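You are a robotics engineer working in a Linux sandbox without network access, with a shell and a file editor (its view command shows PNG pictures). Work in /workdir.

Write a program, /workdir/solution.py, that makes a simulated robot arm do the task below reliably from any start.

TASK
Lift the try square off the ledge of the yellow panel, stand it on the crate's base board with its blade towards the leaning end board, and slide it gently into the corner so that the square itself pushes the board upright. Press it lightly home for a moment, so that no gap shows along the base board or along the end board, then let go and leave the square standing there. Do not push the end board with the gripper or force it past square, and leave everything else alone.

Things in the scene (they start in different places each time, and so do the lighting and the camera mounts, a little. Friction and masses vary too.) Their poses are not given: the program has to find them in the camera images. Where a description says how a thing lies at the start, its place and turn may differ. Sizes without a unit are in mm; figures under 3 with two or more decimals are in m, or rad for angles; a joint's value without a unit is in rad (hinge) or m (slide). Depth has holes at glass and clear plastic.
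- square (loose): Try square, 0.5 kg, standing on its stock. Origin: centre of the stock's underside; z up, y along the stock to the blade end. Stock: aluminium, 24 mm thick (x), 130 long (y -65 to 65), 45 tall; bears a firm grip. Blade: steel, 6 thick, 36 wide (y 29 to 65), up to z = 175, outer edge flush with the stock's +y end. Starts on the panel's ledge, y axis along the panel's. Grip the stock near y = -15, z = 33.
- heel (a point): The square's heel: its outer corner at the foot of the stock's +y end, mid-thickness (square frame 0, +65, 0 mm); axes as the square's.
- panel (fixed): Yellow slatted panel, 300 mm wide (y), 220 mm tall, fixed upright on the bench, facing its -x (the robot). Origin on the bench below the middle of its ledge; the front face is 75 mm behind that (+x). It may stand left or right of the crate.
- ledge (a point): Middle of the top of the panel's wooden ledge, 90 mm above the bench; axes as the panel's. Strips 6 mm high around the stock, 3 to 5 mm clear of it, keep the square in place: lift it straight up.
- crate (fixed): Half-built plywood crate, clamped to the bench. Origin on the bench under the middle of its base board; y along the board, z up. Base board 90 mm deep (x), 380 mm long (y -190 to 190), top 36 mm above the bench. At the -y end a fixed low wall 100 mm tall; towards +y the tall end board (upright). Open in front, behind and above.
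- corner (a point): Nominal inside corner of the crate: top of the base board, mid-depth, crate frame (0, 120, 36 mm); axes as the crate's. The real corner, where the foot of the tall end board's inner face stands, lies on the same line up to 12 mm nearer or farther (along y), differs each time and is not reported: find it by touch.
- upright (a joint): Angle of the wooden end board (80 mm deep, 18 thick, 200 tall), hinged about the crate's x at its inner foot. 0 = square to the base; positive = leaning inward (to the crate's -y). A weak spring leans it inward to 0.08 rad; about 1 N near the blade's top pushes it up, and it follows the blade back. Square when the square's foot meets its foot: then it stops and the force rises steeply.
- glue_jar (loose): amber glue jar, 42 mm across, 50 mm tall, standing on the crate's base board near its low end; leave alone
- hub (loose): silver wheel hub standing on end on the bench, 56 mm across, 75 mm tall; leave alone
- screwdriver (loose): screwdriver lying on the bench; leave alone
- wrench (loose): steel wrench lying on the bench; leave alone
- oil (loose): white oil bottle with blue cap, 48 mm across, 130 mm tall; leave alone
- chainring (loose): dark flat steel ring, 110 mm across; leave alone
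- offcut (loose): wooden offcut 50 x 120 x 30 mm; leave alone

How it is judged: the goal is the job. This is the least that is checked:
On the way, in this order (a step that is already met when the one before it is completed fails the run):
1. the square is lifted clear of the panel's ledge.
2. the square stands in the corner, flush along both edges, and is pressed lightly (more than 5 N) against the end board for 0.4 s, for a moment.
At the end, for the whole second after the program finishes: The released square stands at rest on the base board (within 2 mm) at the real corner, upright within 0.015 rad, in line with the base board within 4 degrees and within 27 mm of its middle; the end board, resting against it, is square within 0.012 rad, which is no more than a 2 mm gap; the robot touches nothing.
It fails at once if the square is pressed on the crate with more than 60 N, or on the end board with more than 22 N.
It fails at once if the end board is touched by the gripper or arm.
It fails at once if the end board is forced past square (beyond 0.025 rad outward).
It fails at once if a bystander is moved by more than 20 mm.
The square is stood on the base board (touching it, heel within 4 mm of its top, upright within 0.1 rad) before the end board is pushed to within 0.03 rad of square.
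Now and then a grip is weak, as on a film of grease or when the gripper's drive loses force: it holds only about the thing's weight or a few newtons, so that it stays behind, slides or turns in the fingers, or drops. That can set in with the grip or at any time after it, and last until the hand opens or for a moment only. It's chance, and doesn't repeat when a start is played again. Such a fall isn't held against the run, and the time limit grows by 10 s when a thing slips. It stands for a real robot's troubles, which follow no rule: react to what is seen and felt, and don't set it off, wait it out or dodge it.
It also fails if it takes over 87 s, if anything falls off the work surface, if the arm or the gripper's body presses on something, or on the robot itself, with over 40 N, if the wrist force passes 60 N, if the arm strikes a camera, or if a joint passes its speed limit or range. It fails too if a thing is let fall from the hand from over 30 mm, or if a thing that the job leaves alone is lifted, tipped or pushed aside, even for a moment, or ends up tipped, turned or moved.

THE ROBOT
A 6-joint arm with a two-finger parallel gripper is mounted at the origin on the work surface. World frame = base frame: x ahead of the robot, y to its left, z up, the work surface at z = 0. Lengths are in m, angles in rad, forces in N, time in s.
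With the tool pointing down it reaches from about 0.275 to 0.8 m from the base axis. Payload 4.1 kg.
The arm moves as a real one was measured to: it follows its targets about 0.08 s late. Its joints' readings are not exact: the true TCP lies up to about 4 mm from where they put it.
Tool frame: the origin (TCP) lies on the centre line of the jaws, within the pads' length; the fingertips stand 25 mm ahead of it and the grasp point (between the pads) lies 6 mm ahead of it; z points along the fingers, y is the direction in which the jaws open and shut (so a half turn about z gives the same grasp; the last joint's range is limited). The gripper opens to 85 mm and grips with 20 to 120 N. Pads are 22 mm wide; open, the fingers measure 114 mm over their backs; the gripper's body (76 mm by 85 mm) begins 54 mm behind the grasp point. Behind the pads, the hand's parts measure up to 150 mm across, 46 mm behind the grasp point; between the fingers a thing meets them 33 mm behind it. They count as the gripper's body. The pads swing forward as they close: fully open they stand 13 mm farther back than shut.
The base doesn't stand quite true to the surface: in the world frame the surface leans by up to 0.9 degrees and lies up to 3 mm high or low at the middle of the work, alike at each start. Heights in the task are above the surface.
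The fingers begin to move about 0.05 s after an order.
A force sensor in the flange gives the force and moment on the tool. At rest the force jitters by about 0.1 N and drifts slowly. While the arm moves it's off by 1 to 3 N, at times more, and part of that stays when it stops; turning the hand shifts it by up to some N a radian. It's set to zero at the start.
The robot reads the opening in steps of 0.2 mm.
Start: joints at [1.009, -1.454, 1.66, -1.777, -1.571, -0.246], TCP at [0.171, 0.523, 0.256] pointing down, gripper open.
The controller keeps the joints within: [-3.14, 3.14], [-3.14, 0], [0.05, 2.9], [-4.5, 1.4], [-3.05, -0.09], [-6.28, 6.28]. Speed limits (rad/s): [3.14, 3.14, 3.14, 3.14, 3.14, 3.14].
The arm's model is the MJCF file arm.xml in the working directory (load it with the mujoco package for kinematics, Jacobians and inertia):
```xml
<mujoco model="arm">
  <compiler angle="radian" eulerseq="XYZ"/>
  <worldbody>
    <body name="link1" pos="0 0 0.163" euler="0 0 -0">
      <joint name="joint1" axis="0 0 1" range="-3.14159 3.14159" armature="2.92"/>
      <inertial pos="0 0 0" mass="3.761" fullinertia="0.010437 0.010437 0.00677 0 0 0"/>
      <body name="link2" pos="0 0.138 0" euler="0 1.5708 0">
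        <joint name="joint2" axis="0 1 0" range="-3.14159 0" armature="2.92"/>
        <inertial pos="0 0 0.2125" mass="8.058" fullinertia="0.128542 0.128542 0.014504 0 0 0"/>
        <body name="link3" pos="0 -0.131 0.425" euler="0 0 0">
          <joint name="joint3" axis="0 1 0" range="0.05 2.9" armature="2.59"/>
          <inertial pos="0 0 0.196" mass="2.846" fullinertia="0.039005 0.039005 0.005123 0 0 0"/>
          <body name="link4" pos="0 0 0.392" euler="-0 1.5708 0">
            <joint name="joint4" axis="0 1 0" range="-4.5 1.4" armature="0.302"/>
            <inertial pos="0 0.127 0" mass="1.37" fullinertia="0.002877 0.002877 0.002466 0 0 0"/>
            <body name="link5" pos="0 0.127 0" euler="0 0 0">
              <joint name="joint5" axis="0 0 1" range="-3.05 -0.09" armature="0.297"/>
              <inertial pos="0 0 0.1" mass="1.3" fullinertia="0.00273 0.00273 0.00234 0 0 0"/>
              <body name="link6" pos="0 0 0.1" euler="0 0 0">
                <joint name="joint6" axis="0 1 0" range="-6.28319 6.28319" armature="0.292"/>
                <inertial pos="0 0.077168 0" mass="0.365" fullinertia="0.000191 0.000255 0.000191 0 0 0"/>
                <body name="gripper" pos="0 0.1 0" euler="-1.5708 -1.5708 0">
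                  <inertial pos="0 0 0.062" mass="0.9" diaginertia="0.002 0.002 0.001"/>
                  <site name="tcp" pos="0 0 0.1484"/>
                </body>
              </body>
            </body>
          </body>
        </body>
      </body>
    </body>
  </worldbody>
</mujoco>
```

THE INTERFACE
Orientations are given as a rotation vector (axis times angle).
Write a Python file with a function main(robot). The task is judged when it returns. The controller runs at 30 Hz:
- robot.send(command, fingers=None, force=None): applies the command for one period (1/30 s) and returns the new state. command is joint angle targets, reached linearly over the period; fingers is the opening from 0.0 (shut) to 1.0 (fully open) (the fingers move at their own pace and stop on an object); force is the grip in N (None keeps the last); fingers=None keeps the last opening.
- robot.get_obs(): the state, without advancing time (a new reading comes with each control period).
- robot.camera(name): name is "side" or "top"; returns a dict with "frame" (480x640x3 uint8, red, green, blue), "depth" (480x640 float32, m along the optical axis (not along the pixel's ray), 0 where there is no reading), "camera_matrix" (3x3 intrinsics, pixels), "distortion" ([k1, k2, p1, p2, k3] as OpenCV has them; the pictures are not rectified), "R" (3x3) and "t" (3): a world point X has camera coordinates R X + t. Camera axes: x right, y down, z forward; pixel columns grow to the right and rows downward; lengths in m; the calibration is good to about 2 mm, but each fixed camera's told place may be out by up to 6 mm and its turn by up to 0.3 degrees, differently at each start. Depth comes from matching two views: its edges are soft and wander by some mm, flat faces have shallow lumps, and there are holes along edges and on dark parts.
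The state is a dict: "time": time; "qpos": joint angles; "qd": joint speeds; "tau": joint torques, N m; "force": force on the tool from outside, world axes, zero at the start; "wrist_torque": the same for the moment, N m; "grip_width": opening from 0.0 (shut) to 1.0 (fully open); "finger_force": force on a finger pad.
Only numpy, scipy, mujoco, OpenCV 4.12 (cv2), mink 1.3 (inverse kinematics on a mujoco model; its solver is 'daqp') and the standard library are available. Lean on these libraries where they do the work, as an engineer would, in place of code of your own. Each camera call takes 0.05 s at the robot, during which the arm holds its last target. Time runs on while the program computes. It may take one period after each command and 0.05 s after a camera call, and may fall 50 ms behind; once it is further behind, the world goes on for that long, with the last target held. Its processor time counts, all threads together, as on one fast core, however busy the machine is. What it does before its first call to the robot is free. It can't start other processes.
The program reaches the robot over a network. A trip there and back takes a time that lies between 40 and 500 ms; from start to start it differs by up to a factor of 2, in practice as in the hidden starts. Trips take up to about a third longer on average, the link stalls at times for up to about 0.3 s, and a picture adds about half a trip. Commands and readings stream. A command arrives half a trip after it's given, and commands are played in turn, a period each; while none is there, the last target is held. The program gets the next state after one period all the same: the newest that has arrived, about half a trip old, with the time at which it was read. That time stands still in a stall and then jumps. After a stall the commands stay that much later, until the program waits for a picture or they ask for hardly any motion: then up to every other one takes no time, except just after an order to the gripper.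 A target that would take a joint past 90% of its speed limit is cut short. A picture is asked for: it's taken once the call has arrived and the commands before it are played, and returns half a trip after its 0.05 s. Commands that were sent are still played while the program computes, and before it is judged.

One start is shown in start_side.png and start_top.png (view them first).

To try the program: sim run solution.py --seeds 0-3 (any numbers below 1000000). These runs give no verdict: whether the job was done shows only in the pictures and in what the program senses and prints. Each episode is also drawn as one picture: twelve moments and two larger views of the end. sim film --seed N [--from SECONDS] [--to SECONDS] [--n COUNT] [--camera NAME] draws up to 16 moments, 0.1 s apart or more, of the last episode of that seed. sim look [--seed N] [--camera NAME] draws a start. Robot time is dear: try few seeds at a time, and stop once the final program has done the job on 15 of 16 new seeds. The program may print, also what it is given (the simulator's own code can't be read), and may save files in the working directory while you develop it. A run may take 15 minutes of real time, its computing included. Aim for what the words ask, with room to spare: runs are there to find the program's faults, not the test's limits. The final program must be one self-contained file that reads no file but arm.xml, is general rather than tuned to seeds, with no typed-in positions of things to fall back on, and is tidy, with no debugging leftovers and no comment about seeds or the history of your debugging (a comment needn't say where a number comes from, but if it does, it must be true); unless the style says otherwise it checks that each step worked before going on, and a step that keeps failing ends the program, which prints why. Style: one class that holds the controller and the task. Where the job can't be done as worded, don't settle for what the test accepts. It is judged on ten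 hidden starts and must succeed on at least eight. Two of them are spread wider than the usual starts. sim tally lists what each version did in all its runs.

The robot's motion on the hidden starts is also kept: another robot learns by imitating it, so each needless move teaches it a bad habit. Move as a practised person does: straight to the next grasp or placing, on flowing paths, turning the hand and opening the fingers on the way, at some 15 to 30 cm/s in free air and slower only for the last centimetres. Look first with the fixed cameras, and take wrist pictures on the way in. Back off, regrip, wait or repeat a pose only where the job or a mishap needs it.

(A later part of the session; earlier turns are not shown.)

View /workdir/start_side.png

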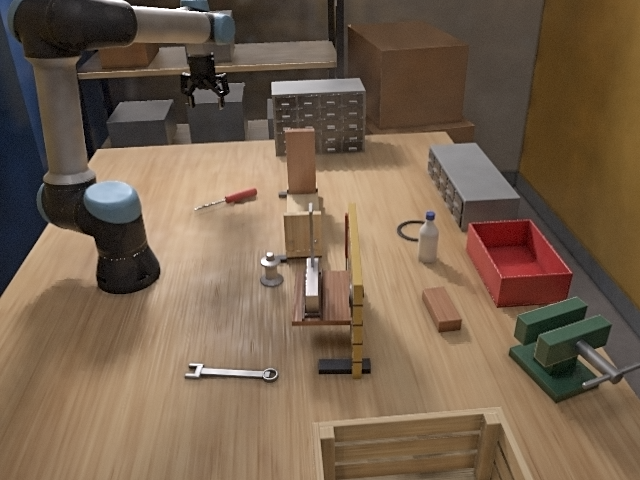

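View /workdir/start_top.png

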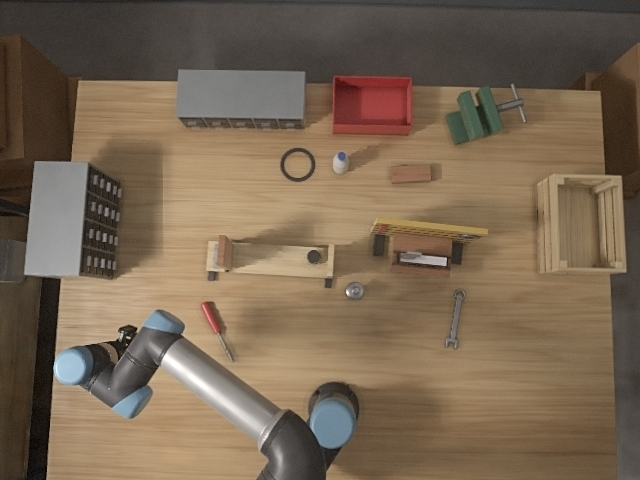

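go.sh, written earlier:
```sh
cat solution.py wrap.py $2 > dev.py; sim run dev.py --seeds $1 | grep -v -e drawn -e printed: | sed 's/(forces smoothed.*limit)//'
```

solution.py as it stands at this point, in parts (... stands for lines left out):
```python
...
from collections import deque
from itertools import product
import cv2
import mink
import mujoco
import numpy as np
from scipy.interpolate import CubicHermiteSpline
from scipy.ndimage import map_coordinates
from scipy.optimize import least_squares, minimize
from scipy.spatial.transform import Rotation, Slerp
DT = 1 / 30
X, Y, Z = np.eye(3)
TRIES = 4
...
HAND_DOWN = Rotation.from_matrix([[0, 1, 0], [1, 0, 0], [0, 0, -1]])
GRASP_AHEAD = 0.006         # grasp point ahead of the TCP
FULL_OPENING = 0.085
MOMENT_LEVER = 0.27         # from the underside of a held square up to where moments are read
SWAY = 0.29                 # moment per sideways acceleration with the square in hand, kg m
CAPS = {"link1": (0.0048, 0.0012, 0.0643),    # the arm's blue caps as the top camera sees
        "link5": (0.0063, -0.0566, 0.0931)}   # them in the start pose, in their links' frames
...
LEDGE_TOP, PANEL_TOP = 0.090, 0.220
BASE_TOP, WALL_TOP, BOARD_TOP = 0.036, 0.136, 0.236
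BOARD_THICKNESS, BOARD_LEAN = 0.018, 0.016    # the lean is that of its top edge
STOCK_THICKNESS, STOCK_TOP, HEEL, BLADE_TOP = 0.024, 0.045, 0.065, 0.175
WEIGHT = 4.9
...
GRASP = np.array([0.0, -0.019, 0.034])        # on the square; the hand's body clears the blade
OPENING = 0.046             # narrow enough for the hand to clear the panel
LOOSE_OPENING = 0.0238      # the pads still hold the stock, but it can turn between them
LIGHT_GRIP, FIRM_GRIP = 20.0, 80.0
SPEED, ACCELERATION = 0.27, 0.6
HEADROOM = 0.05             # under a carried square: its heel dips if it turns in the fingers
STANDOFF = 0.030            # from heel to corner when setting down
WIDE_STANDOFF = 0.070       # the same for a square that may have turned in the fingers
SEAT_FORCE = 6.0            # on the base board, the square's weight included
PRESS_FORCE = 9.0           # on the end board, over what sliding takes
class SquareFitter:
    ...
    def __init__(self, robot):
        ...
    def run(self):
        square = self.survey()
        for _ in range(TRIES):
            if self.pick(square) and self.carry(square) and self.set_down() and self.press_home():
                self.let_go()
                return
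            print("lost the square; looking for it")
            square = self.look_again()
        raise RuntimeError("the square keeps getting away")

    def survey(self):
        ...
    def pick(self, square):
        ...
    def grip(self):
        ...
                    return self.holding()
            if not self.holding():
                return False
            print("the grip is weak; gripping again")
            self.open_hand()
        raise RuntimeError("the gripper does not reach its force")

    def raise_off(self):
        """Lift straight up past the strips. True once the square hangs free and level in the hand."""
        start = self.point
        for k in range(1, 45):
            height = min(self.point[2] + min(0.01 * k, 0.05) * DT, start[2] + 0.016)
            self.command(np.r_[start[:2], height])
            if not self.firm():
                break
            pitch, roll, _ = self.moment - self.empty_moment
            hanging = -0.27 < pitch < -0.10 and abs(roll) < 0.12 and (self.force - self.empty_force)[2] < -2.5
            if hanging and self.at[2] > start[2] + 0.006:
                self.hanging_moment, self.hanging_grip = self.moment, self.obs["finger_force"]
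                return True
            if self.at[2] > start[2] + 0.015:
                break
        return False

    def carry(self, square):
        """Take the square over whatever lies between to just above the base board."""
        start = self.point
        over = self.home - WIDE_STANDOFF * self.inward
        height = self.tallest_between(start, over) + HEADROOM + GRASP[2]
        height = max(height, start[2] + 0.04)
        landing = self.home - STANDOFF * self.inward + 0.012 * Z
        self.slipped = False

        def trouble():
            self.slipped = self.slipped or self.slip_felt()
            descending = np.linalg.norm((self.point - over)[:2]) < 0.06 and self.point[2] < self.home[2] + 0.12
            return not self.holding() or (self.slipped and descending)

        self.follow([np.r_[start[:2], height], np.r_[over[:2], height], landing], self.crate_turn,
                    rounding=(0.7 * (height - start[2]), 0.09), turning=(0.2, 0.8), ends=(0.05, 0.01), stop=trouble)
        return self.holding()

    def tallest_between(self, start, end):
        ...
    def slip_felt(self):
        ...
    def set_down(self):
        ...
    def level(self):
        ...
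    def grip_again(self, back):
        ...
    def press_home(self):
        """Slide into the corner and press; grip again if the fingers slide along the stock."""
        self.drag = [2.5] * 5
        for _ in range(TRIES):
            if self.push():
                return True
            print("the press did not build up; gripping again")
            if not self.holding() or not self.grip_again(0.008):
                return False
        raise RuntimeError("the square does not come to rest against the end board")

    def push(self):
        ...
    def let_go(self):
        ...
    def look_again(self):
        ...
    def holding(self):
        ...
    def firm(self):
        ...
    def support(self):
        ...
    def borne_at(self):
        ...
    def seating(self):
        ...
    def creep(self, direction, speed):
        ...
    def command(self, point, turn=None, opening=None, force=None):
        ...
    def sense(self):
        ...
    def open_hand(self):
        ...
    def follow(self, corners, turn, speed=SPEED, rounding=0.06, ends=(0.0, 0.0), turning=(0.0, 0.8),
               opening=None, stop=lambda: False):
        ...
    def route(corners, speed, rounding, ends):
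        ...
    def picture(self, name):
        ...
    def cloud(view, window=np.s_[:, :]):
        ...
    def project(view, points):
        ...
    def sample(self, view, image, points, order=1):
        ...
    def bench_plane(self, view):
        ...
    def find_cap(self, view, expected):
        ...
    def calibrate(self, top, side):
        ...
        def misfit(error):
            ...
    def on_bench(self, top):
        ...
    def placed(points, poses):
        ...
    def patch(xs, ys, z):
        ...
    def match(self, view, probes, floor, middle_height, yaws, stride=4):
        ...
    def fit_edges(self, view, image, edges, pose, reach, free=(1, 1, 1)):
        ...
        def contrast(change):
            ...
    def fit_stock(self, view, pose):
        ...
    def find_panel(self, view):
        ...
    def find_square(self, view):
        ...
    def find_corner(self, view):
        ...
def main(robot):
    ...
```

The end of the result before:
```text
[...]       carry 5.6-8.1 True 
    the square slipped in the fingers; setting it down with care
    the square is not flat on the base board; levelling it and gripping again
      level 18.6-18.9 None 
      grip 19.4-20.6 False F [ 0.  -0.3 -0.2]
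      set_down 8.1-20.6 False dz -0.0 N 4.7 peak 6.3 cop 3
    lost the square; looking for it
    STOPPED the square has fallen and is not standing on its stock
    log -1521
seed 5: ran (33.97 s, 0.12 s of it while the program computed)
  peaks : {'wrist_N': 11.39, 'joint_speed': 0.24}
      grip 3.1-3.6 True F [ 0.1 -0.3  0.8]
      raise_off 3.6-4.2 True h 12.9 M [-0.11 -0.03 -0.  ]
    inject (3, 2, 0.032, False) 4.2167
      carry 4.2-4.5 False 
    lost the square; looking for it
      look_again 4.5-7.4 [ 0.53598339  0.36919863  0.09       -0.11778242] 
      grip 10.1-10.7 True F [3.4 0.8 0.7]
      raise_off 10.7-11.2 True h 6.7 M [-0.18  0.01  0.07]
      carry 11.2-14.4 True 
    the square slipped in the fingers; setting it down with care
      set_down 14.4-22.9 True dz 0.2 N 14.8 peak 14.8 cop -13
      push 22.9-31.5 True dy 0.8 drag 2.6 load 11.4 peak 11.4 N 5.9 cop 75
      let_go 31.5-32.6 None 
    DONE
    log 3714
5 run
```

```bash
cd /workdir; python pl.py logs/r3548.pkl a.png 4.5 14;python pl.py logs/r-1521.pkl b.png 7 20.5; sim film --seed 1 --from 5 --to 14 --n 16;  sim film --seed 4 --from 16.5 --to 20 --n 8 --camera top
```

View /workdir/a.png

View /workdir/b.png

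```text
picture: /workdir/pics/part_2_1.png
picture: /workdir/pics/part_3_4.png
```

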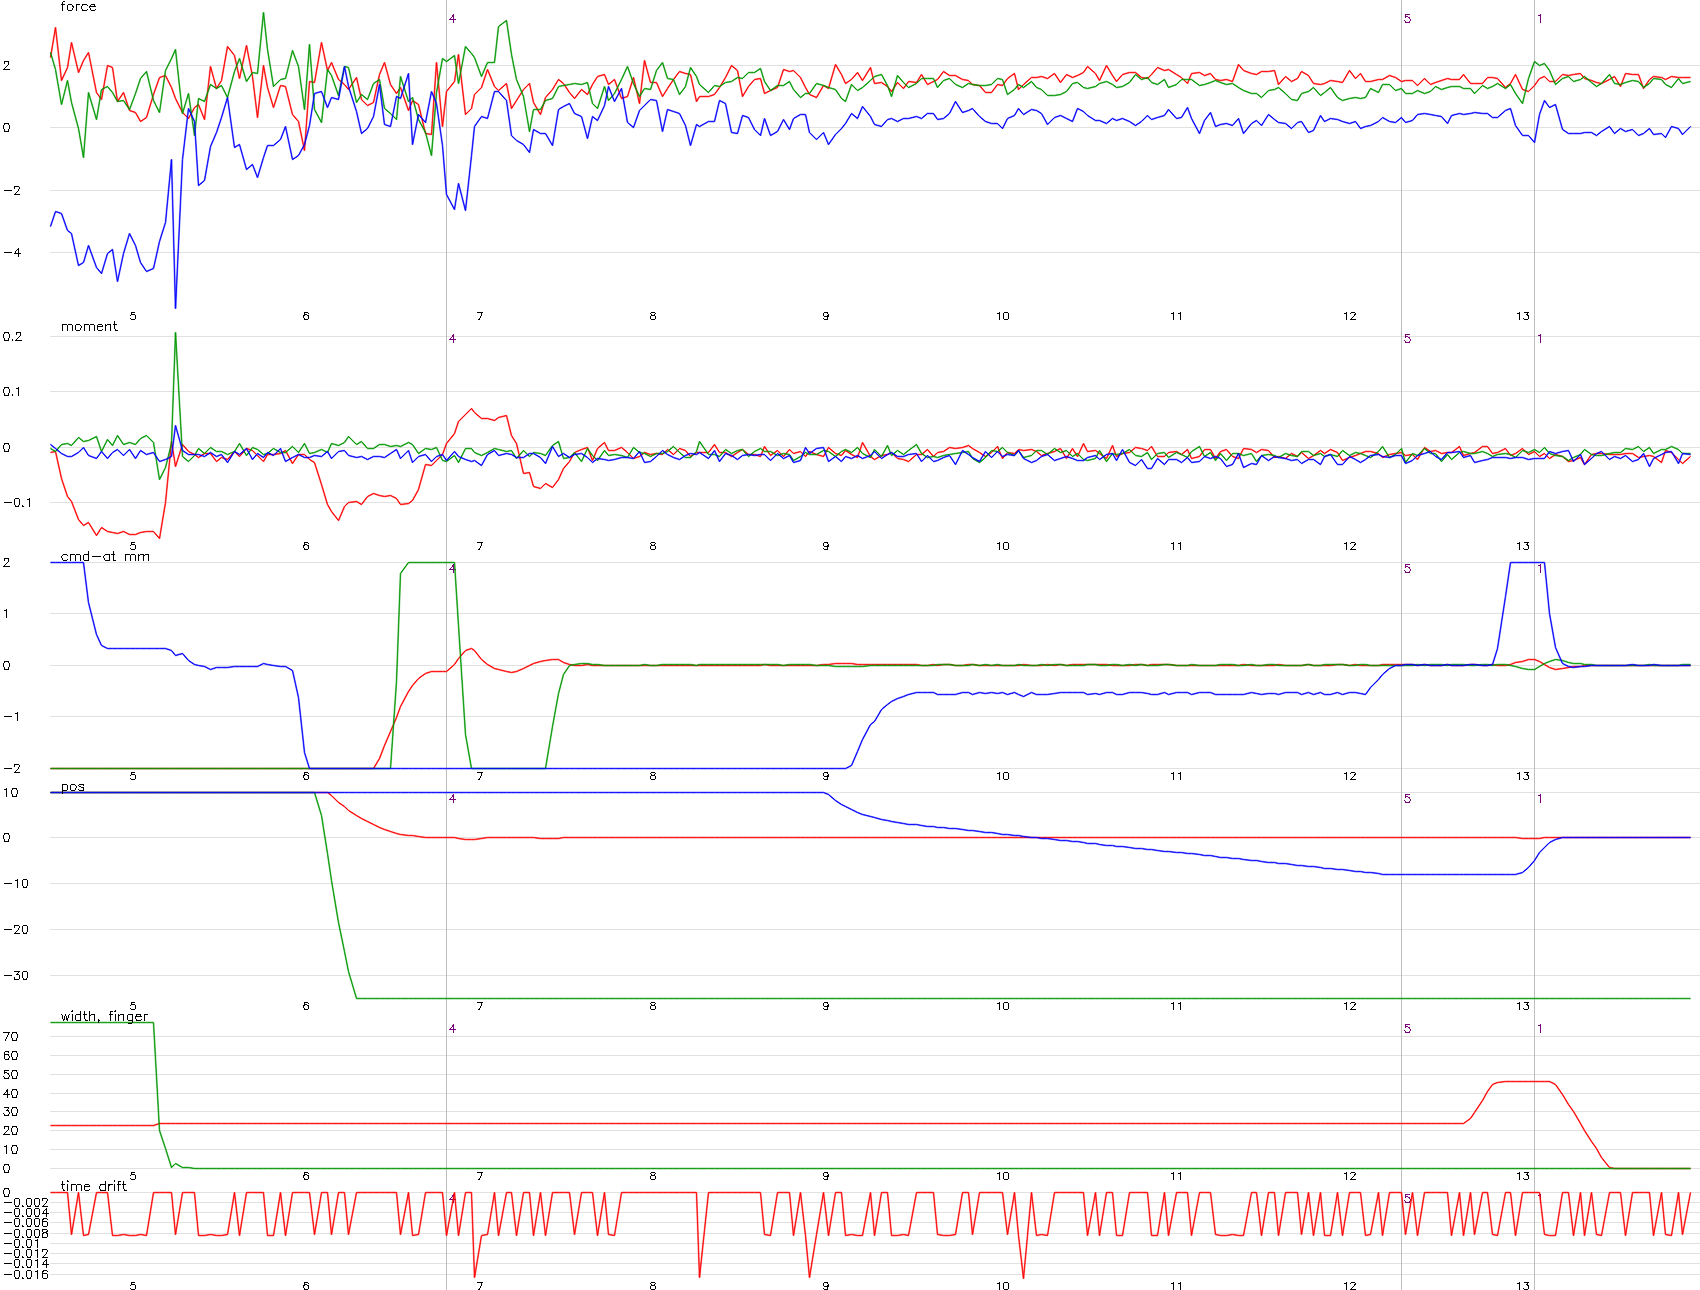

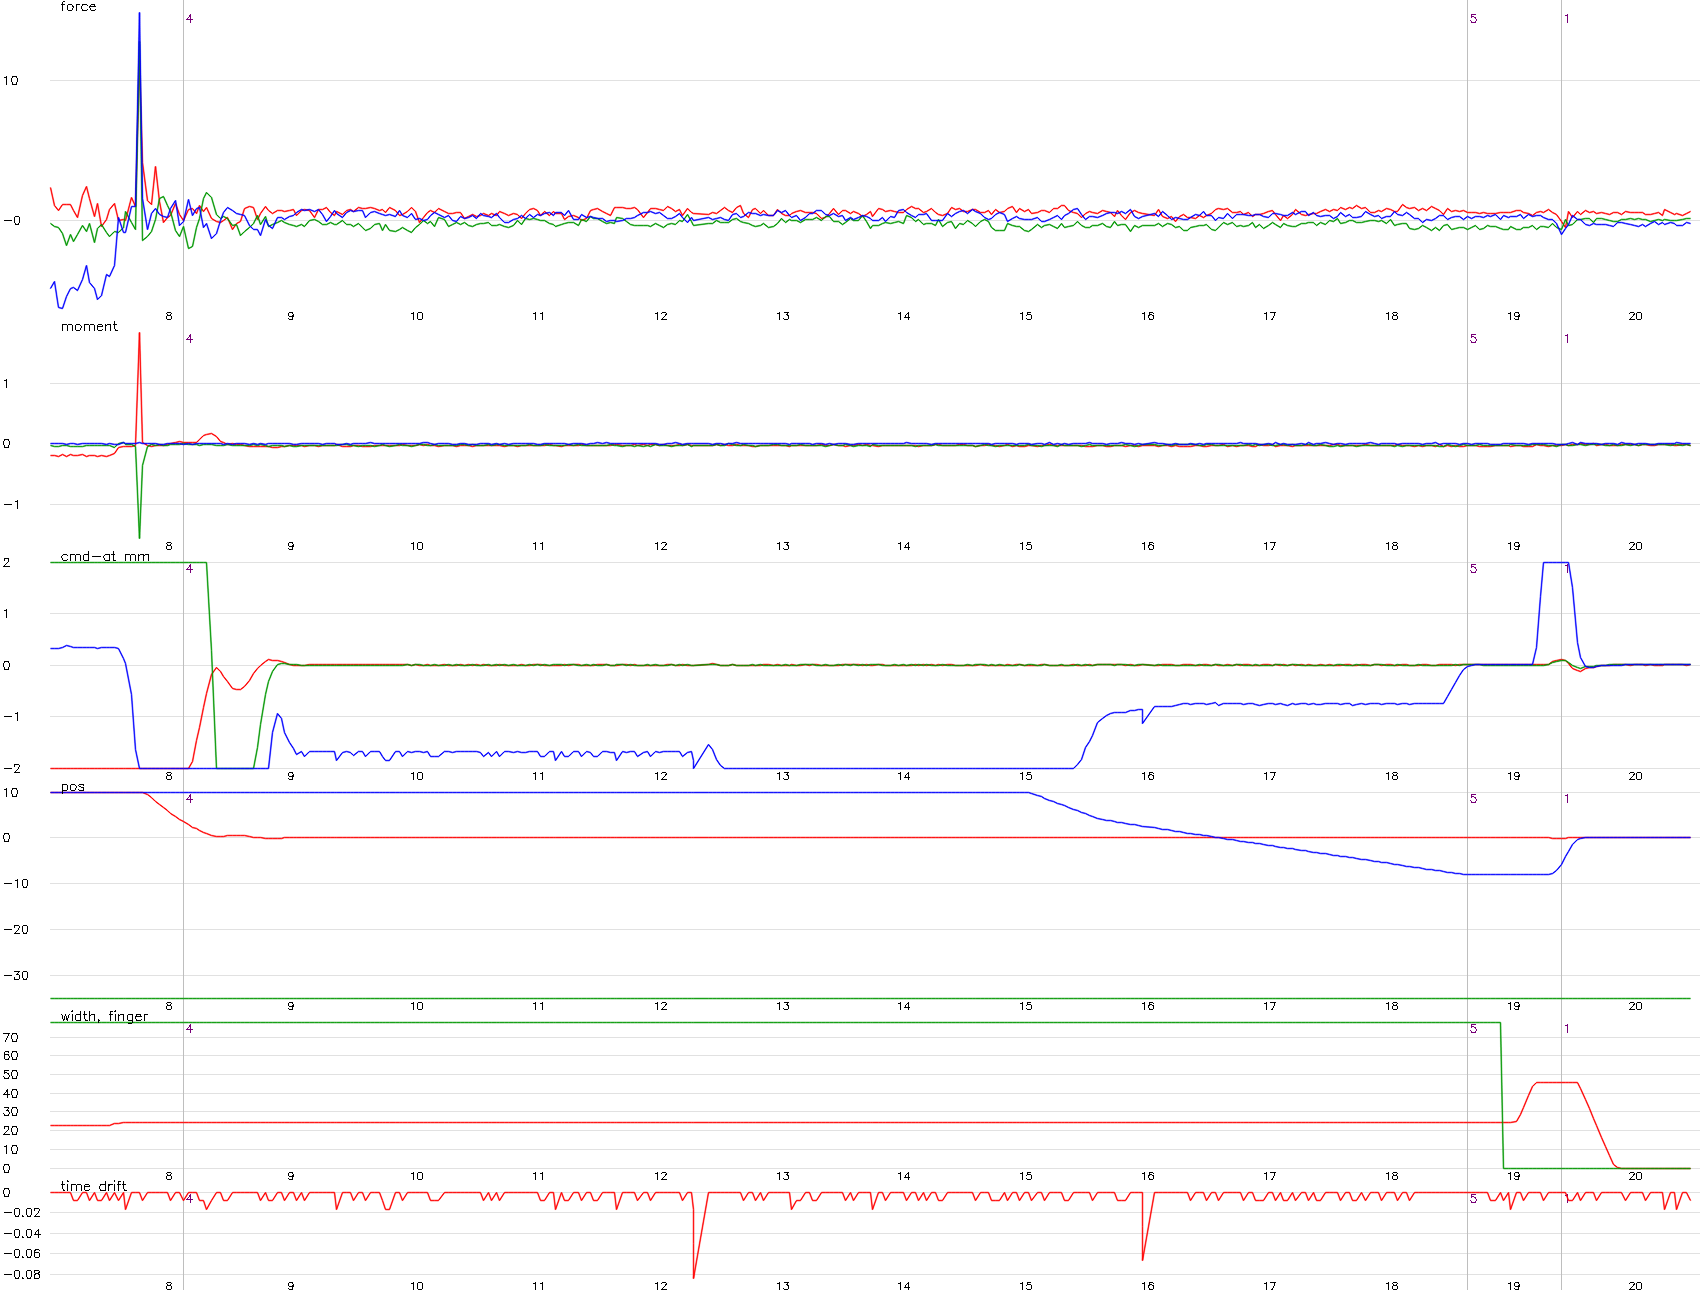

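```bash
cd /workdir; python - <<'E'
import pickle,cv2,numpy as np
ims=[]
for k in (3548,-1521,3714):
    d=pickle.load(open(f'logs/r{k}.pkl','rb'))
    ims.append(cv2.resize(d['pics'][-1][1]['colour'][150:370,100:540,::-1],None,fx=2.2,fy=2.2,interpolation=cv2.INTER_CUBIC))
cv2.imwrite('a.png',np.vstack(ims))
E
```

View /workdir/a.png

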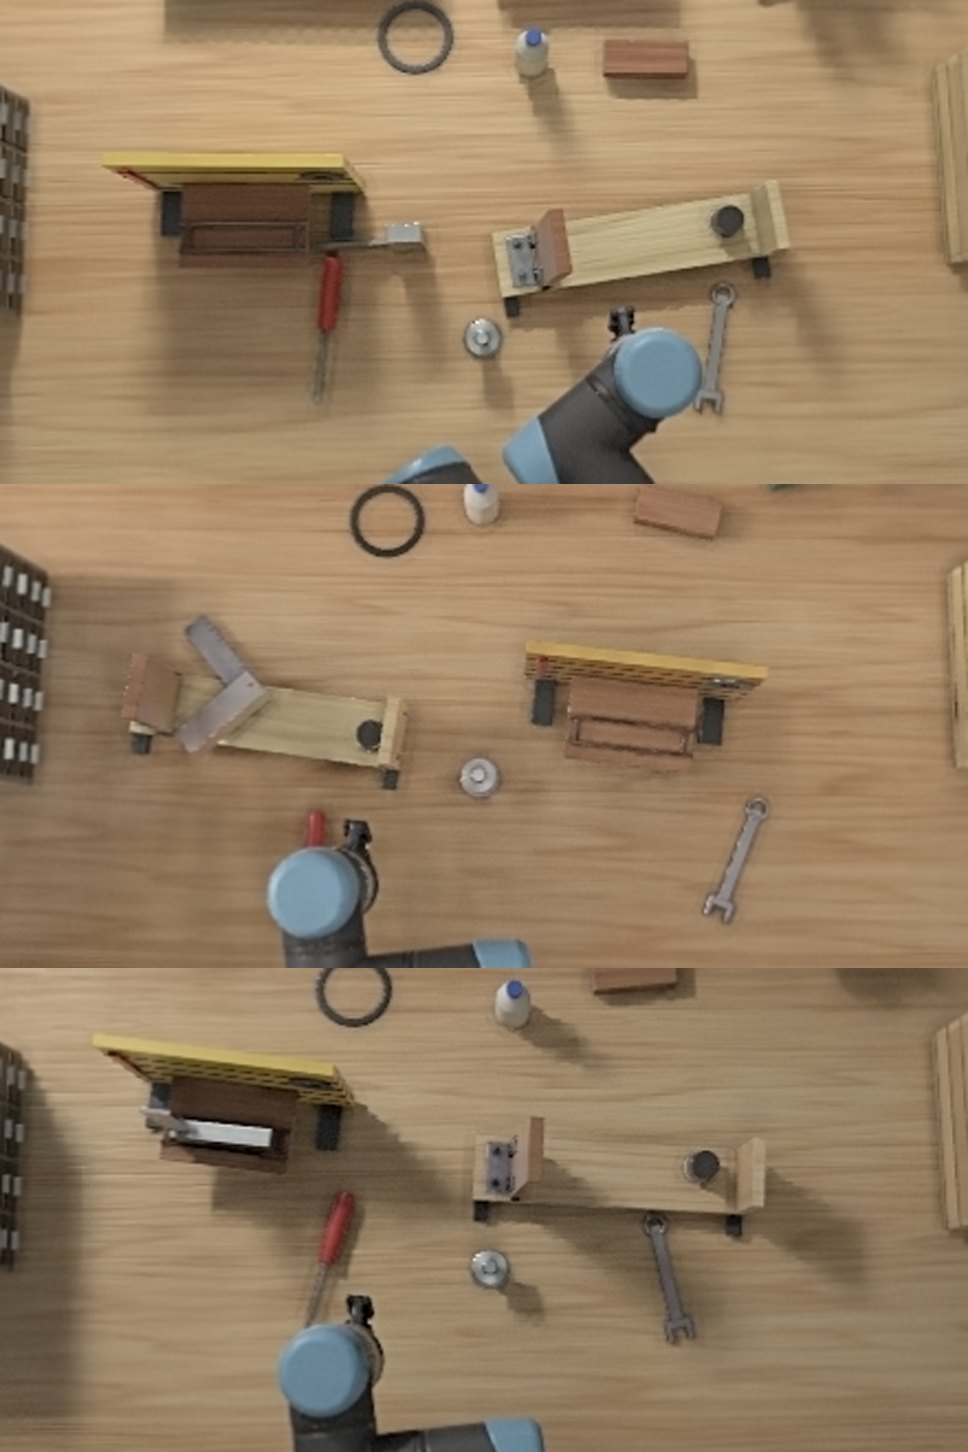

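```bash
cd /workdir; python - <<'E'
import pickle,numpy as np
np.set_printoptions(precision=2,suppress=True,linewidth=200)
for k,t0,t1 in ((3714,3.0,4.3),(3714,10.6,11.7),(3548,2.6,3.8)):
    L=pickle.load(open(f'logs/r{k}.pkl','rb'))['log'];A=L[(L[:,0]>t0)&(L[:,0]<t1)]
    print(np.c_[A[:,:2],A[:,7]*1e3,A[:,8:14],A[:,14]*1e3,A[:,15]])
E
```

```text
[[  3.02   0.   140.56   0.4   -0.65  -0.    -0.05   0.04   0.    45.99   0.  ]
 [  3.05   0.   136.26  -0.14  -0.69  -1.32  -0.05   0.02   0.01  45.99   0.  ]
 [  3.08   0.   132.71  -0.7   -0.13  -0.75  -0.03   0.02  -0.01  45.99   0.  ]
 [  3.12   1.   129.68  -0.63  -1.03  -0.42  -0.05   0.04   0.01  45.99   0.  ]
 [  3.15   1.   127.33  -0.51  -1.17  -0.29  -0.05   0.02   0.02  45.99   0.  ]
 [  3.18   1.   125.67  -0.01  -0.88   0.19  -0.06   0.02   0.01  45.99   0.  ]
 [  3.22   1.   124.63   0.49  -0.49   0.04  -0.04   0.01  -0.    45.99   0.  ]
 [  3.24   1.   124.18  -0.06  -0.53   0.09  -0.07   0.02   0.01  44.68   0.  ]
 [  3.27   1.   123.95  -0.46  -0.28   0.21  -0.05   0.02   0.    40.11   0.  ]
 [  3.32   1.   123.9   -0.22  -0.8    0.27  -0.05   0.03   0.03  34.     0.  ]
 [  3.35   1.   123.92  -0.31  -0.49   0.21  -0.05   0.03   0.01  28.99   0.  ]
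 [  3.38   1.   123.97   1.51  -0.46   2.13  -0.13  -0.34  -0.01  25.29   0.53]
 [  3.41   1.   124.14  -1.97  -1.51  -0.9   -0.28   0.22   0.03  23.76  21.21]
 [  3.45   1.   124.12  -0.13  -0.66   0.94  -0.03  -0.01  -0.02  23.76  21.95]
 [  3.48   1.   124.11  -0.12  -0.4    1.03  -0.03  -0.03  -0.01  23.76  21.95]
 [  3.52   1.   124.11   0.22  -0.54   2.57  -0.14  -0.    -0.06  23.54  32.78]
 [  3.54   1.   124.14   0.27  -0.43   1.39  -0.06  -0.02   0.    23.54  32.04]
 [  3.58   1.   124.2   -1.36  -1.56   0.77  -0.18   0.3    0.14  23.32  44.46]
 [  3.62   1.   124.2   -0.39  -0.61   1.05  -0.12   0.08   0.01  22.89  67.05]
 [  3.65   2.   124.22  -0.2   -0.3    0.09  -0.1    0.07   0.01  22.89  78.9 ]
 [  3.67   2.   124.24  -0.49  -0.36   1.78  -0.04  -0.     0.02  22.89  79.  ]
 [  3.68   2.   124.23  -0.41  -0.76   2.62  -0.13   0.05   0.    22.89  79.01]
 [  3.68   2.   124.23  -0.41  -0.76   2.62  -0.13   0.05   0.    22.89  79.01]
 [  3.78   2.   124.29   0.31  -0.45  -2.07   0.    -0.15  -0.02  22.89  78.59]
 [  3.82   2.   124.4   -0.1   -0.5   -3.78  -0.06  -0.04  -0.    22.89  78.48]
 [  3.84   2.   124.54  -0.42  -0.76  -4.48  -0.13   0.01   0.    22.89  78.41]
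 [  3.88   2.   124.93  -0.1   -0.41  -4.83  -0.11   0.02   0.01  22.89  78.4 ]
 [  3.91   2.   125.74  -0.22  -0.24  -5.02  -0.11   0.03   0.01  22.89  78.39]
 [  3.95   2.   127.3   -0.78  -0.23  -4.24  -0.1    0.05  -0.    22.89  78.39]
 [  3.98   2.   128.44   0.26  -0.34  -4.15  -0.11   0.03   0.01  22.89  78.39]
 [  4.02   2.   130.49   0.55   0.01  -4.27  -0.09  -0.     0.01  22.67  78.39]
 [  4.05   2.   132.17   0.52  -0.56  -3.57  -0.1   -0.     0.02  22.67  78.39]
 [  4.08   2.   133.85   0.45  -0.19  -4.1   -0.08  -0.     0.01  22.67  78.39]
 [  4.12   2.   135.53  -0.44   0.11  -4.1   -0.09   0.01   0.01  22.67  78.39]
 [  4.15   2.   137.09  -0.57  -0.76  -4.3   -0.16   0.01   0.    22.67  78.43]
 [  4.18   3.   138.4    0.01  -0.42  -3.62  -0.16   0.02   0.01  22.67  78.44]
 [  4.22   3.   139.19   0.1   -0.57  -3.77  -0.16   0.02   0.01  22.67  78.44]
 [  4.25   3.   139.5   -0.24  -0.14  -4.33  -0.18   0.02   0.03  22.67  78.44]
 [  4.28   3.   139.57  -0.1   -0.37  -4.62  -0.19   0.02   0.01  22.67  78.44]]
[[ 10.63   1.   124.11   1.9    0.14   0.02   0.07  -0.55  -0.21  23.76  21.01]
 [ 10.67   1.   124.16   2.98   0.37  -0.36   0.07  -0.83  -0.26  23.54  33.  ]
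 [ 10.7    1.   124.18   2.99   0.12   0.34   0.09  -0.86  -0.3   23.32  44.32]
 [ 10.73   1.   124.22   3.28   0.27   0.7    0.09  -0.86  -0.3   23.11  55.87]
 [ 10.77   2.   124.24   3.24   0.33   0.69   0.1   -0.87  -0.3   23.11  67.29]
 [ 10.79   2.   124.28   3.73   0.08   1.54  -0.    -0.94  -0.31  22.89  78.59]
 [ 10.83   2.   124.27   3.08  -0.02   0.95   0.04  -0.87  -0.3   22.89  78.6 ]
 [ 10.87   2.   124.27   2.94   0.07   1.05   0.02  -0.84  -0.31  22.89  78.6 ]
 [ 10.9    2.   124.27   2.65  -0.05   1.04   0.01  -0.79  -0.3   22.89  78.6 ]
 [ 10.93   2.   124.28   2.76   0.     0.97   0.01  -0.81  -0.3   22.89  78.59]
 [ 10.97   2.   124.32   4.     0.63  -2.21   0.14  -1.12  -0.31  22.89  78.36]
 [ 10.99   2.   124.4    4.14   0.35  -3.64   0.09  -1.2   -0.36  22.89  78.21]
 [ 11.03   2.   124.72   4.33   0.27  -5.14  -0.19  -1.3   -0.4   22.89  78.13]
 [ 11.07   2.   125.58   5.17  -0.57  -6.02  -0.45  -1.4   -0.39  22.89  78.16]
 [ 11.09   2.   126.4    4.93  -0.76  -6.07  -0.44  -1.35  -0.38  22.89  78.17]
 [ 11.12   2.   127.77   4.61  -1.03  -6.18  -0.43  -1.26  -0.35  22.89  78.19]
 [ 11.17   2.   129.74   3.89  -0.65  -5.77  -0.39  -1.08  -0.3   22.89  78.1 ]
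 [ 11.19   2.   130.97   0.44  -0.66  -4.28  -0.23   0.04   0.09  22.89  78.  ]
 [ 11.22   3.   132.57  -0.12  -1.21  -5.45  -0.21   0.07   0.02  22.89  78.22]
 [ 11.26   3.   134.2   -0.65   0.18  -5.04  -0.18   0.02   0.01  22.89  78.24]
 [ 11.3    3.   136.27  -0.62   0.38  -4.94  -0.18   0.02  -0.    22.89  78.24]
 [ 11.33   3.   137.79   0.03  -0.79  -4.27  -0.18   0.01   0.03  22.89  78.24]
 [ 11.37   3.   138.86  -0.27  -0.23  -4.28  -0.16  -0.     0.01  22.89  78.24]
 [ 11.4    3.   139.42  -0.1    0.07  -5.09  -0.15  -0.01  -0.01  22.89  78.24]
 [ 11.43   3.   140.03  -0.85  -0.49  -5.67  -0.17   0.02   0.    22.89  78.23]
 [ 11.47   3.   141.36  -0.74  -0.21  -5.74  -0.2    0.04   0.02  22.89  78.23]
 [ 11.5    3.   143.57  -0.72   0.1   -6.45  -0.19   0.03   0.01  22.89  78.24]
 [ 11.53   3.   145.77  -0.8   -0.13  -6.39  -0.18   0.02  -0.    22.89  78.24]
 [ 11.57   3.   150.35   0.16  -0.31  -6.2   -0.17   0.01   0.01  22.89  78.24]
 [ 11.6    3.   154.8   -0.34   0.75  -5.5   -0.17   0.01   0.02  22.89  78.24]
 [ 11.63   3.   159.91   0.39   0.13  -5.01  -0.19   0.03   0.01  22.89  78.24]
 [ 11.66   3.   164.19  -0.29   0.1   -5.04  -0.18   0.01   0.01  22.89  78.24]]
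[[  2.61   0.   137.56   0.75   1.4    0.45  -0.01  -0.01  -0.01  45.99   0.  ]
 [  2.64   0.   133.68   1.48   1.3   -0.01  -0.    -0.01  -0.01  45.99   0.  ]
 [  2.67   0.   130.47   1.4    0.9    0.15  -0.01  -0.02  -0.02  45.99   0.  ]
 [  2.71   1.   127.99   1.06   0.3   -0.11  -0.01  -0.    -0.    45.99   0.  ]
 [  2.74   1.   126.11   0.64   0.63   0.09  -0.    -0.01  -0.    45.99   0.  ]
 [  2.77   1.   124.92   0.61   0.99   0.01  -0.01  -0.01  -0.01  45.99   0.  ]
 [  2.81   1.   124.25   0.88   1.13  -0.05  -0.01  -0.01  -0.03  44.68   0.  ]
 [  2.84   1.   123.99   0.97   1.18  -0.14  -0.01  -0.02  -0.    40.11   0.  ]
 [  2.88   1.   123.93   0.92   1.26  -0.03  -0.01  -0.02  -0.01  35.31   0.  ]
 [  2.92   1.   123.93   0.91   1.17   0.14  -0.01  -0.02  -0.02  28.99   0.  ]
 [  2.94   1.   124.03   1.53   0.14   1.09  -0.12  -0.18  -0.01  25.29   0.02]
 [  2.98   1.   124.16   0.65   1.55   1.37   0.1   -0.04  -0.04  23.76  23.44]
 [  3.02   1.   124.15   1.4    1.3    1.36   0.04  -0.19  -0.02  23.76  23.32]
 [  3.04   1.   124.16   1.25   1.12   1.42   0.05  -0.21  -0.03  23.76  23.31]
 [  3.08   1.   124.19   1.45   0.64   2.96  -0.08  -0.11  -0.07  23.32  44.05]
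 [  3.11   1.   124.22   1.1    1.03   1.77   0.02  -0.12  -0.03  23.32  43.71]
 [  3.15   1.   124.25   1.23   0.73   3.01  -0.12  -0.01  -0.05  22.89  66.43]
 [  3.18   2.   124.29   1.02   0.82   2.78  -0.16   0.02  -0.05  22.89  77.85]
 [  3.22   2.   124.31   1.12   0.89   3.27  -0.08  -0.11  -0.03  22.89  78.21]
 [  3.24   2.   124.31   1.09   1.03   3.17  -0.04  -0.14  -0.02  22.89  78.21]
 [  3.28   2.   124.36   1.74   1.43  -1.46   0.05  -0.25  -0.04  22.89  77.79]
 [  3.3    2.   124.42   1.     1.01  -2.88   0.03  -0.14  -0.03  22.89  77.67]
 [  3.35   2.   124.96   2.38   0.5   -5.76  -0.19  -0.61  -0.12  22.89  77.81]
 [  3.38   2.   125.82   2.8    0.47  -5.77  -0.2   -0.58  -0.09  22.89  77.8 ]
 [  3.41   2.   126.73   3.26   0.65  -5.13  -0.2   -0.55  -0.1   22.89  77.8 ]
 [  3.44   2.   128.17   2.71   0.69  -4.4   -0.17  -0.47  -0.09  22.89  77.79]
 [  3.48   2.   130.18   2.73   1.14  -5.29  -0.18  -0.38  -0.07  22.89  77.78]
 [  3.52   2.   131.82  -0.     1.19  -4.75  -0.14   0.    -0.01  22.89  77.8 ]
 [  3.55   3.   133.46   1.01   1.45  -5.32  -0.16   0.01  -0.01  22.89  77.82]
 [  3.58   3.   135.13   0.7    0.89  -5.63  -0.15  -0.01  -0.    22.89  77.82]
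 [  3.61   3.   136.39   1.11   1.13  -5.67  -0.16  -0.01  -0.02  22.89  77.82]
 [  3.64   3.   138.14   1.61   0.81  -6.16  -0.16  -0.02  -0.01  22.89  77.82]
 [  3.68   3.   140.72   0.69   0.99  -6.6   -0.18  -0.02  -0.01  22.89  77.82]
 [  3.72   3.   143.34   1.06   1.03  -5.89  -0.17  -0.    -0.01  22.89  77.82]
 [  3.75   3.   146.57   2.31   1.25  -6.04  -0.17  -0.01  -0.01  22.89  77.82]
 [  3.78   3.   150.45   1.5    1.72  -5.62  -0.17  -0.01  -0.01  22.89  77.82]]
```

```bash
cd /workdir; python - <<'E'
import pickle,glob,numpy as np
np.set_printoptions(precision=2,suppress=True,linewidth=250)
L=pickle.load(open('logs/r3714.pkl','rb'))['log']
for t0,t1 in ((0,3.3),(4.2,10.6)):
    A=L[(L[:,0]>t0)&(L[:,0]<t1)][::5];print(np.c_[A[:,:2],A[:,5:8]*1e3,A[:,8:14],A[:,14]*1e3])
for f in sorted(glob.glob('logs/r*.pkl')):
    L=pickle.load(open(f,'rb'))['log'];i=np.nonzero(L[:,1]==1)[0][0];j=np.nonzero(L[:,1]==3)[0]
    if len(j): j=j[0];print(f,L[i-3:i+5,11].mean().round(3),L[j-6:j+8,11])
E
```

```text
[[  0.41   0.   170.85 525.67 244.31   0.22   0.07  -0.08  -0.     0.01   0.01  85.01]
 [  0.57   0.   172.61 524.74 244.64  -0.79   0.1   -0.45   0.04   0.08  -0.01  72.8 ]
 [  0.74   0.   185.11 518.52 247.07  -1.28   0.06  -0.32   0.04   0.11   0.01  48.83]
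 [  0.92   0.   214.08 504.11 252.72  -1.17   1.13  -0.49   0.05   0.08  -0.    45.99]
 [  1.08   0.   252.43 485.02 260.18  -2.08   0.67   0.54  -0.    -0.01  -0.    45.99]
 [  1.25   0.   291.76 465.35 267.82  -1.78   0.19   0.86  -0.01   0.01  -0.01  45.99]
 [  1.42   0.   331.06 445.7  275.41   0.03  -1.64  -0.5   -0.02   0.02   0.01  45.99]
 [  1.58   0.   370.35 426.04 283.09   0.2    0.45  -0.26  -0.04   0.05  -0.    45.99]
 [  1.75   0.   409.65 406.39 290.74  -1.21  -1.01   1.94  -0.05   0.04   0.    45.99]
 [  1.92   0.   448.95 386.73 298.38   0.65   0.18   0.1   -0.04   0.04  -0.02  45.99]
 [  2.08   0.   486.08 368.29 302.05   4.34  -1.26   1.28  -0.25  -0.42  -0.01  45.99]
 [  2.23   0.   505.34 359.05 297.19  -0.09  -0.32   0.62  -0.05   0.03  -0.01  45.99]
 [  2.42   0.   525.73 349.9  276.74  -1.01  -2.3    1.    -0.08  -0.01   0.01  45.99]
 [  2.58   0.   534.41 347.15 244.01   1.32  -1.79   1.5   -0.09  -0.04   0.02  45.99]
 [  2.75   0.   535.48 348.64 197.54  -0.29  -0.36  -0.04  -0.06   0.03   0.01  45.99]
 [  2.92   0.   535.49 350.22 157.41   0.62  -0.95  -0.89  -0.05   0.04   0.01  45.99]
 [  3.08   0.   535.55 351.22 132.71  -0.7   -0.13  -0.75  -0.03   0.02  -0.01  45.99]
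 [  3.24   1.   535.59 351.57 124.18  -0.06  -0.53   0.09  -0.07   0.02   0.01  44.68]]
[[  4.22   3.   535.61 351.58 139.19   0.1   -0.57  -3.77  -0.16   0.02   0.01  22.67]
 [  4.38   3.   535.29 351.44 142.29   0.3   -0.73  -5.55  -0.21   0.03   0.    22.67]
 [  4.55   3.   535.63 351.59 163.02  -1.41  -1.02  -0.83  -0.05   0.     0.03  32.04]
 [  4.72   8.   536.06 351.8  190.13  -0.36   0.08   2.06  -0.03  -0.01   0.02   8.72]
 [  4.88   8.   535.77 351.67 192.5   -0.47  -0.58  -0.38  -0.04   0.01   0.01  30.73]
 [  5.04   8.   535.73 351.65 192.38   0.    -0.18  -0.36  -0.02   0.01   0.01  45.99]
 [  5.22   8.   535.65 351.62 193.15  -0.04  -0.6   -0.42  -0.03   0.01   0.    45.99]
 [  5.38   8.   535.61 351.59 204.35  -0.74   0.18  -1.47  -0.03  -0.    -0.    45.99]
 [  5.53   8.   535.68 351.63 230.62   0.34  -0.25  -2.42  -0.03  -0.01   0.01  45.99]
 [  5.7    8.   535.9  351.73 270.65   0.21  -0.93   0.54  -0.05  -0.03   0.02  45.99]
 [  5.88   8.   534.91 351.06 301.85  -0.1   -0.41   1.14   0.01  -0.05  -0.01  45.99]
 [  6.05   8.   525.82 345.07 313.46   1.36  -0.54   0.42   0.02  -0.13   0.03  45.99]
 [  6.21   8.   505.25 331.55 314.89   0.57  -0.16  -0.06   0.02  -0.09   0.    45.99]
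 [  6.38   8.   471.12 309.15 315.03   0.11   0.53  -0.16  -0.03  -0.     0.01  45.99]
 [  6.54   8.   433.54 284.49 315.17   0.82  -0.29  -1.52  -0.05   0.     0.03  45.99]
 [  6.7    8.   397.82 261.03 315.19  -0.43   1.02   2.02  -0.03  -0.     0.02  45.99]
 [  6.88   8.   356.45 233.87 315.19   0.96   1.23  -1.51  -0.03   0.02   0.01  45.99]
 [  7.05   8.   318.86 209.17 315.2    0.4    0.11   0.31  -0.02   0.    -0.    45.99]
 [  7.21   8.   285.25 187.14 315.22  -1.71   0.27   0.63  -0.08   0.07   0.01  45.99]
 [  7.38   8.   260.64 171.06 315.17   0.11  -1.46   0.07  -0.09   0.08   0.02  45.99]
 [  7.87   8.   251.77 165.25 315.04  -0.44  -0.8   -0.19  -0.05   0.04   0.01  45.99]
 [  8.03   8.   262.07 171.66 315.15  -0.56  -0.03  -0.47  -0.11   0.13   0.01  45.99]
 [  8.1    8.   270.16 176.71 315.19  -1.14  -0.92  -0.14  -0.09   0.1   -0.    45.99]
 [  8.37   8.   298.11 194.34 315.19  -1.54  -1.76  -0.02  -0.21   0.27   0.02  45.99]
 [  8.53   8.   334.07 216.71 315.32  -0.54  -0.04  -0.41  -0.05   0.03   0.01  45.99]
 [  8.7    8.   372.17 240.63 315.2    1.69  -1.72  -0.62  -0.06   0.04   0.01  45.99]
 [  8.86   8.   408.38 263.35 315.17  -0.25  -0.41  -0.01  -0.07   0.03   0.01  45.99]
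 [  9.03   8.   448.38 288.45 315.17  -0.81  -0.8   -0.12  -0.06   0.03   0.    45.99]
 [  9.2    8.   485.34 311.72 311.7   -0.37  -0.82   0.87   0.    -0.05   0.    45.99]
 [  9.28   8.   500.15 321.24 305.48  -0.89  -0.45   0.64  -0.01  -0.02   0.03  45.99]
 [  9.53   8.   527.62 339.9  269.04  -0.15  -0.81  -0.06  -0.03  -0.02   0.01  45.99]
 [  9.69   8.   533.09 344.85 230.     0.61  -0.41   1.62  -0.03   0.     0.    45.99]
 [  9.86   8.   533.44 346.84 185.28   0.09  -0.38   0.67  -0.03   0.02   0.02  45.99]
 [ 10.03   8.   533.42 348.32 147.24  -1.02  -0.75   0.65  -0.04   0.03   0.01  45.99]
 [ 10.19   1.   533.45 349.07 128.5   -0.04  -0.12  -0.32  -0.05   0.03   0.01  45.99]
 [ 10.36   1.   533.55 349.3  123.91  -0.07  -0.46   0.06  -0.05   0.02   0.03  36.4 ]
 [ 10.53   1.   533.85 349.31 124.11   1.74   0.02   0.13   0.06  -0.55  -0.21  23.76]]
logs/r-1130.pkl -0.007 [-0.17 -0.17 -0.18 -0.18 -0.19 -0.19 -0.18 -0.18 -0.17 -0.18 -0.19 -0.19 -0.18 -0.2 ]
logs/r-1224.pkl -0.015 [-0.2  -0.18 -0.19 -0.19 -0.18 -0.18 -0.18 -0.17 -0.15 -0.16 -0.17 -0.18 -0.18 -0.17]
logs/r-1335.pkl -0.014 [-0.14 -0.17 -0.17 -0.17 -0.18 -0.17 -0.16 -0.17 -0.18 -0.17 -0.16 -0.18 -0.18 -0.17]
logs/r-1351.pkl -0.014 [-0.16 -0.16 -0.16 -0.18 -0.17 -0.19 -0.18 -0.18 -0.16 -0.18 -0.17 -0.17 -0.17 -0.19]
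logs/r-1521.pkl -0.033 [-0.17 -0.18 -0.18 -0.19 -0.19 -0.18 -0.19 -0.17 -0.17 -0.16 -0.17 -0.18 -0.21 -0.19]
logs/r-1839.pkl -0.018 [-0.16 -0.18 -0.17 -0.17 -0.17 -0.18 -0.17 -0.18 -0.17 -0.17 -0.17 -0.16 -0.2  -0.18]
logs/r-2107.pkl -0.012 [-0.15 -0.17 -0.19 -0.18 -0.18 -0.18 -0.17 -0.19 -0.19 -0.19 -0.19 -0.19 -0.19 -0.19]
logs/r-2517.pkl -0.014 [-0.16 -0.15 -0.17 -0.17 -0.18 -0.19 -0.17 -0.18 -0.16 -0.16 -0.18 -0.19 -0.19 -0.18]
logs/r-3516.pkl -0.025 [-0.23 -0.19 -0.21 -0.22 -0.2  -0.23 -0.22 -0.22 -0.21 -0.22 -0.21 -0.23 -0.23 -0.23]
logs/r1412.pkl -0.012 [-0.03 -0.17 -0.16 -0.17 -0.15 -0.16 -0.17 -0.18 -0.17 -0.16 -0.16 -0.16 -0.18 -0.18]
logs/r1440.pkl 0.015 [-0.13 -0.14 -0.16 -0.16 -0.15 -0.15 -0.16 -0.14 -0.15 -0.17 -0.16 -0.15 -0.15 -0.17]
logs/r1455.pkl -0.014 [-0.22 -0.21 -0.2  -0.2  -0.21 -0.2  -0.2  -0.21 -0.2  -0.2  -0.19 -0.19 -0.22 -0.23]
logs/r1514.pkl -0.009 [-0.33 -0.36 -0.35 -0.33 -0.3  -0.18 -0.17 -0.19 -0.19 -0.2  -0.19 -0.2  -0.2  -0.2 ]
logs/r1827.pkl -0.02 [-0.16 -0.16 -0.15 -0.14 -0.14 -0.14 -0.13 -0.14 -0.14 -0.13 -0.14 -0.16 -0.14 -0.15]
logs/r3548.pkl -0.009 [-0.19 -0.2  -0.2  -0.17 -0.18 -0.14 -0.16 -0.15 -0.16 -0.16 -0.18 -0.17 -0.17 -0.17]
logs/r3564.pkl -0.009 [-0.15 -0.17 -0.17 -0.16 -0.14 -0.16 -0.14 -0.16 -0.15 -0.16 -0.16 -0.17 -0.16 -0.15]
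logs/r3714.pkl -0.051 [-0.11 -0.09 -0.1  -0.08 -0.09 -0.16 -0.16 -0.16 -0.18 -0.19 -0.17 -0.21 -0.21 -0.06]
```

```bash
cd /workdir; python - <<'E'
s=open('solution.py').read()
def R(a,b):
    global s
    assert s.count(a)==1,a
    s=s.replace(a,b)
a=s.index('    def raise_off');b=s.index('    def carry')
s=s[:a]+'''    def raise_off(self):
        """Lift straight up past the strips. True once the whole square hangs in the hand."""
        start = self.point
        self.slipped = False
        for k in range(1, 45):
            rise = min(self.point[2] - start[2] + min(0.01 * k, 0.05) * DT, 0.016)
            self.command(start + rise * Z)
            risen = self.at[2] - start[2]
            pitch, roll, _ = self.moment - self.empty_moment
            hanging = -0.27 < pitch < -0.085 and abs(roll) < 0.12 and (self.force - self.empty_force)[2] < -2.5
            if self.firm() and hanging and risen > 0.006:
                self.hanging_grip = self.obs["finger_force"]
                return True
            if not self.firm() or risen > 0.015:
                break
            self.slipped = risen > 0.009    # still not hanging: the heel has stayed on the ledge
        return False

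'''+s[b:]
R('''        self.slipped = False

        def trouble''','''        self.steady_moments = deque(maxlen=9)

        def trouble''')
R('''        if t2 - t0 > 3 * DT:
''','''        if not self.fresh or t2 - t0 > 3 * DT:
''')
R('''        expected = self.hanging_moment + SWAY * np.cross(Z, self.at_turn.inv().apply(before + after) / 2)
        return np.linalg.norm(moment - expected) > 0.1 + 0.5 * np.linalg.norm(after - before)
''','''        steady = moment - SWAY * np.cross(Z, self.at_turn.inv().apply(before + after) / 2)
        self.steady_moments.append(steady)
        jolt = np.linalg.norm(steady - np.median(self.steady_moments, axis=0))
        return len(self.steady_moments) > 4 and jolt > 0.1 + 0.5 * np.linalg.norm(after - before)
''')
R("0.014 if self.slipped else 0.008","0.02 if self.slipped else 0.008")
R('''            if not self.holding() or not self.grip_again(0.008):
''','''            back = 0.008 if (self.home - self.point) @ self.inward < self.search_from else 0.0
            self.search_from += back
            if not self.holding() or not self.grip_again(back):
''')
R("def carry(self, square):","def carry(self):");R("self.carry(square)","self.carry()")
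R('''        height = self.tallest_between(start, over) + HEADROOM + GRASP[2]
        height = max(height, start[2] + 0.04)
''','''        height = self.tallest_between(start, over) + HEADROOM + GRASP[2]
''')
open('solution.py','w').write(s)
E
cat > f_check.py <<'E'
_r=L.run
def run(s):
    _r(s);q=s.look_again();v=s.on_bench(s.picture('top'));c=s.find_corner(v)
    heel=s.placed((0,HEEL,0),q)[0];l=s.crate_turn.inv()
    print('board top moved %.1f mm; heel-corner %s; yaw diff %.3f'%((c-s.corner)[:3]@s.inward*1e3,(l.apply(heel-s.corner[:3])*1e3).round(1),q[3]-s.corner[3]))
L.run=run
E
sh go.sh 36-39 f_check.py
```

```text
seed 36: ran (21.87 s, 0.11 s of it while the program computed)
  peaks : {'wrist_N': 11.25, 'joint_speed': 0.31}
      grip 4.9-5.5 True F [-0.5 -0.3  1.4]
      raise_off 5.5-6.0 True h 7.5 M [-0.13 -0.02 -0.01]
      carry 6.0-8.9 True 
      set_down 8.9-10.9 True dz -0.8 N 10.9 peak 11.1 cop -4
      push 10.9-16.4 True dy 1.3 drag 2.8 load 11.0 peak 11.3 N 6.8 cop 64
      let_go 16.4-17.6 None 
      look_again 17.6-20.1 [0.56945649 0.25169358 0.036      0.01400848] 
    board top moved 13.0 mm; heel-corner [-5.7  0.2  0. ]; yaw diff 0.039
    DONE
    log -2846
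seed 37: ran (19.0 s, 0.13 s of it while the program computed)
  peaks : {'wrist_N': 10.73, 'joint_speed': 0.25}
      grip 3.3-3.7 True F [0.  0.  1.8]
      raise_off 3.7-4.1 True h 7.3 M [-0.13  0.01 -0.  ]
      carry 4.1-7.8 True 
      set_down 7.8-9.2 True dz 1.2 N 9.3 peak 9.8 cop -14
      push 9.2-13.8 True dy -1.6 drag 2.2 load 10.6 peak 10.6 N 5.2 cop 68
      let_go 13.8-14.9 None 
      look_again 14.9-17.2 [ 0.46910707 -0.278534    0.036       0.05405502] 
    board top moved 14.7 mm; heel-corner [ 0.5 -1.6  0. ]; yaw diff 0.002
    DONE
    log 1673
seed 38: ran (20.91 s, 0.11 s of it while the program computed)
  peaks : {'wrist_N': 16.88, 'joint_speed': 0.33}
      grip 5.1-5.7 True F [0.7 0.2 2.5]
      raise_off 5.7-6.0 True h 6.9 M [-0.16  0.09  0.04]
      carry 6.0-9.0 True 
      set_down 9.0-11.2 True dz -0.7 N 17.6 peak 17.6 cop -4
      push 11.2-15.7 True dy -2.3 drag 2.5 load 11.2 peak 11.4 N 6.1 cop 72
      let_go 15.7-16.9 None 
      look_again 16.9-18.9 [0.46026235 0.17858337 0.036      0.01536339] 
    board top moved 15.8 mm; heel-corner [-0.8  0.7  0. ]; yaw diff -0.018
    DONE
    log -3831
seed 39: ran (21.19 s, 0.08 s of it while the program computed)
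  peaks : {'wrist_N': 10.71, 'joint_speed': 0.24}
      grip 3.5-3.9 True F [ 0.4 -0.3  0.8]
      raise_off 3.9-4.3 True h 6.3 M [-0.16 -0.    0.02]
      carry 4.3-7.8 True 
      set_down 7.8-9.9 True dz -0.3 N 10.9 peak 10.9 cop -21
      push 9.9-15.5 True dy -0.2 drag 2.8 load 10.9 peak 11.1 N 5.6 cop 80
      let_go 15.5-16.6 None 
      look_again 16.6-19.3 [ 0.59345451 -0.22098534  0.036      -0.03068307] 
    board top moved 15.6 mm; heel-corner [-4.   0.9  0. ]; yaw diff 0.024
    DONE
    log 1843
4 run
```

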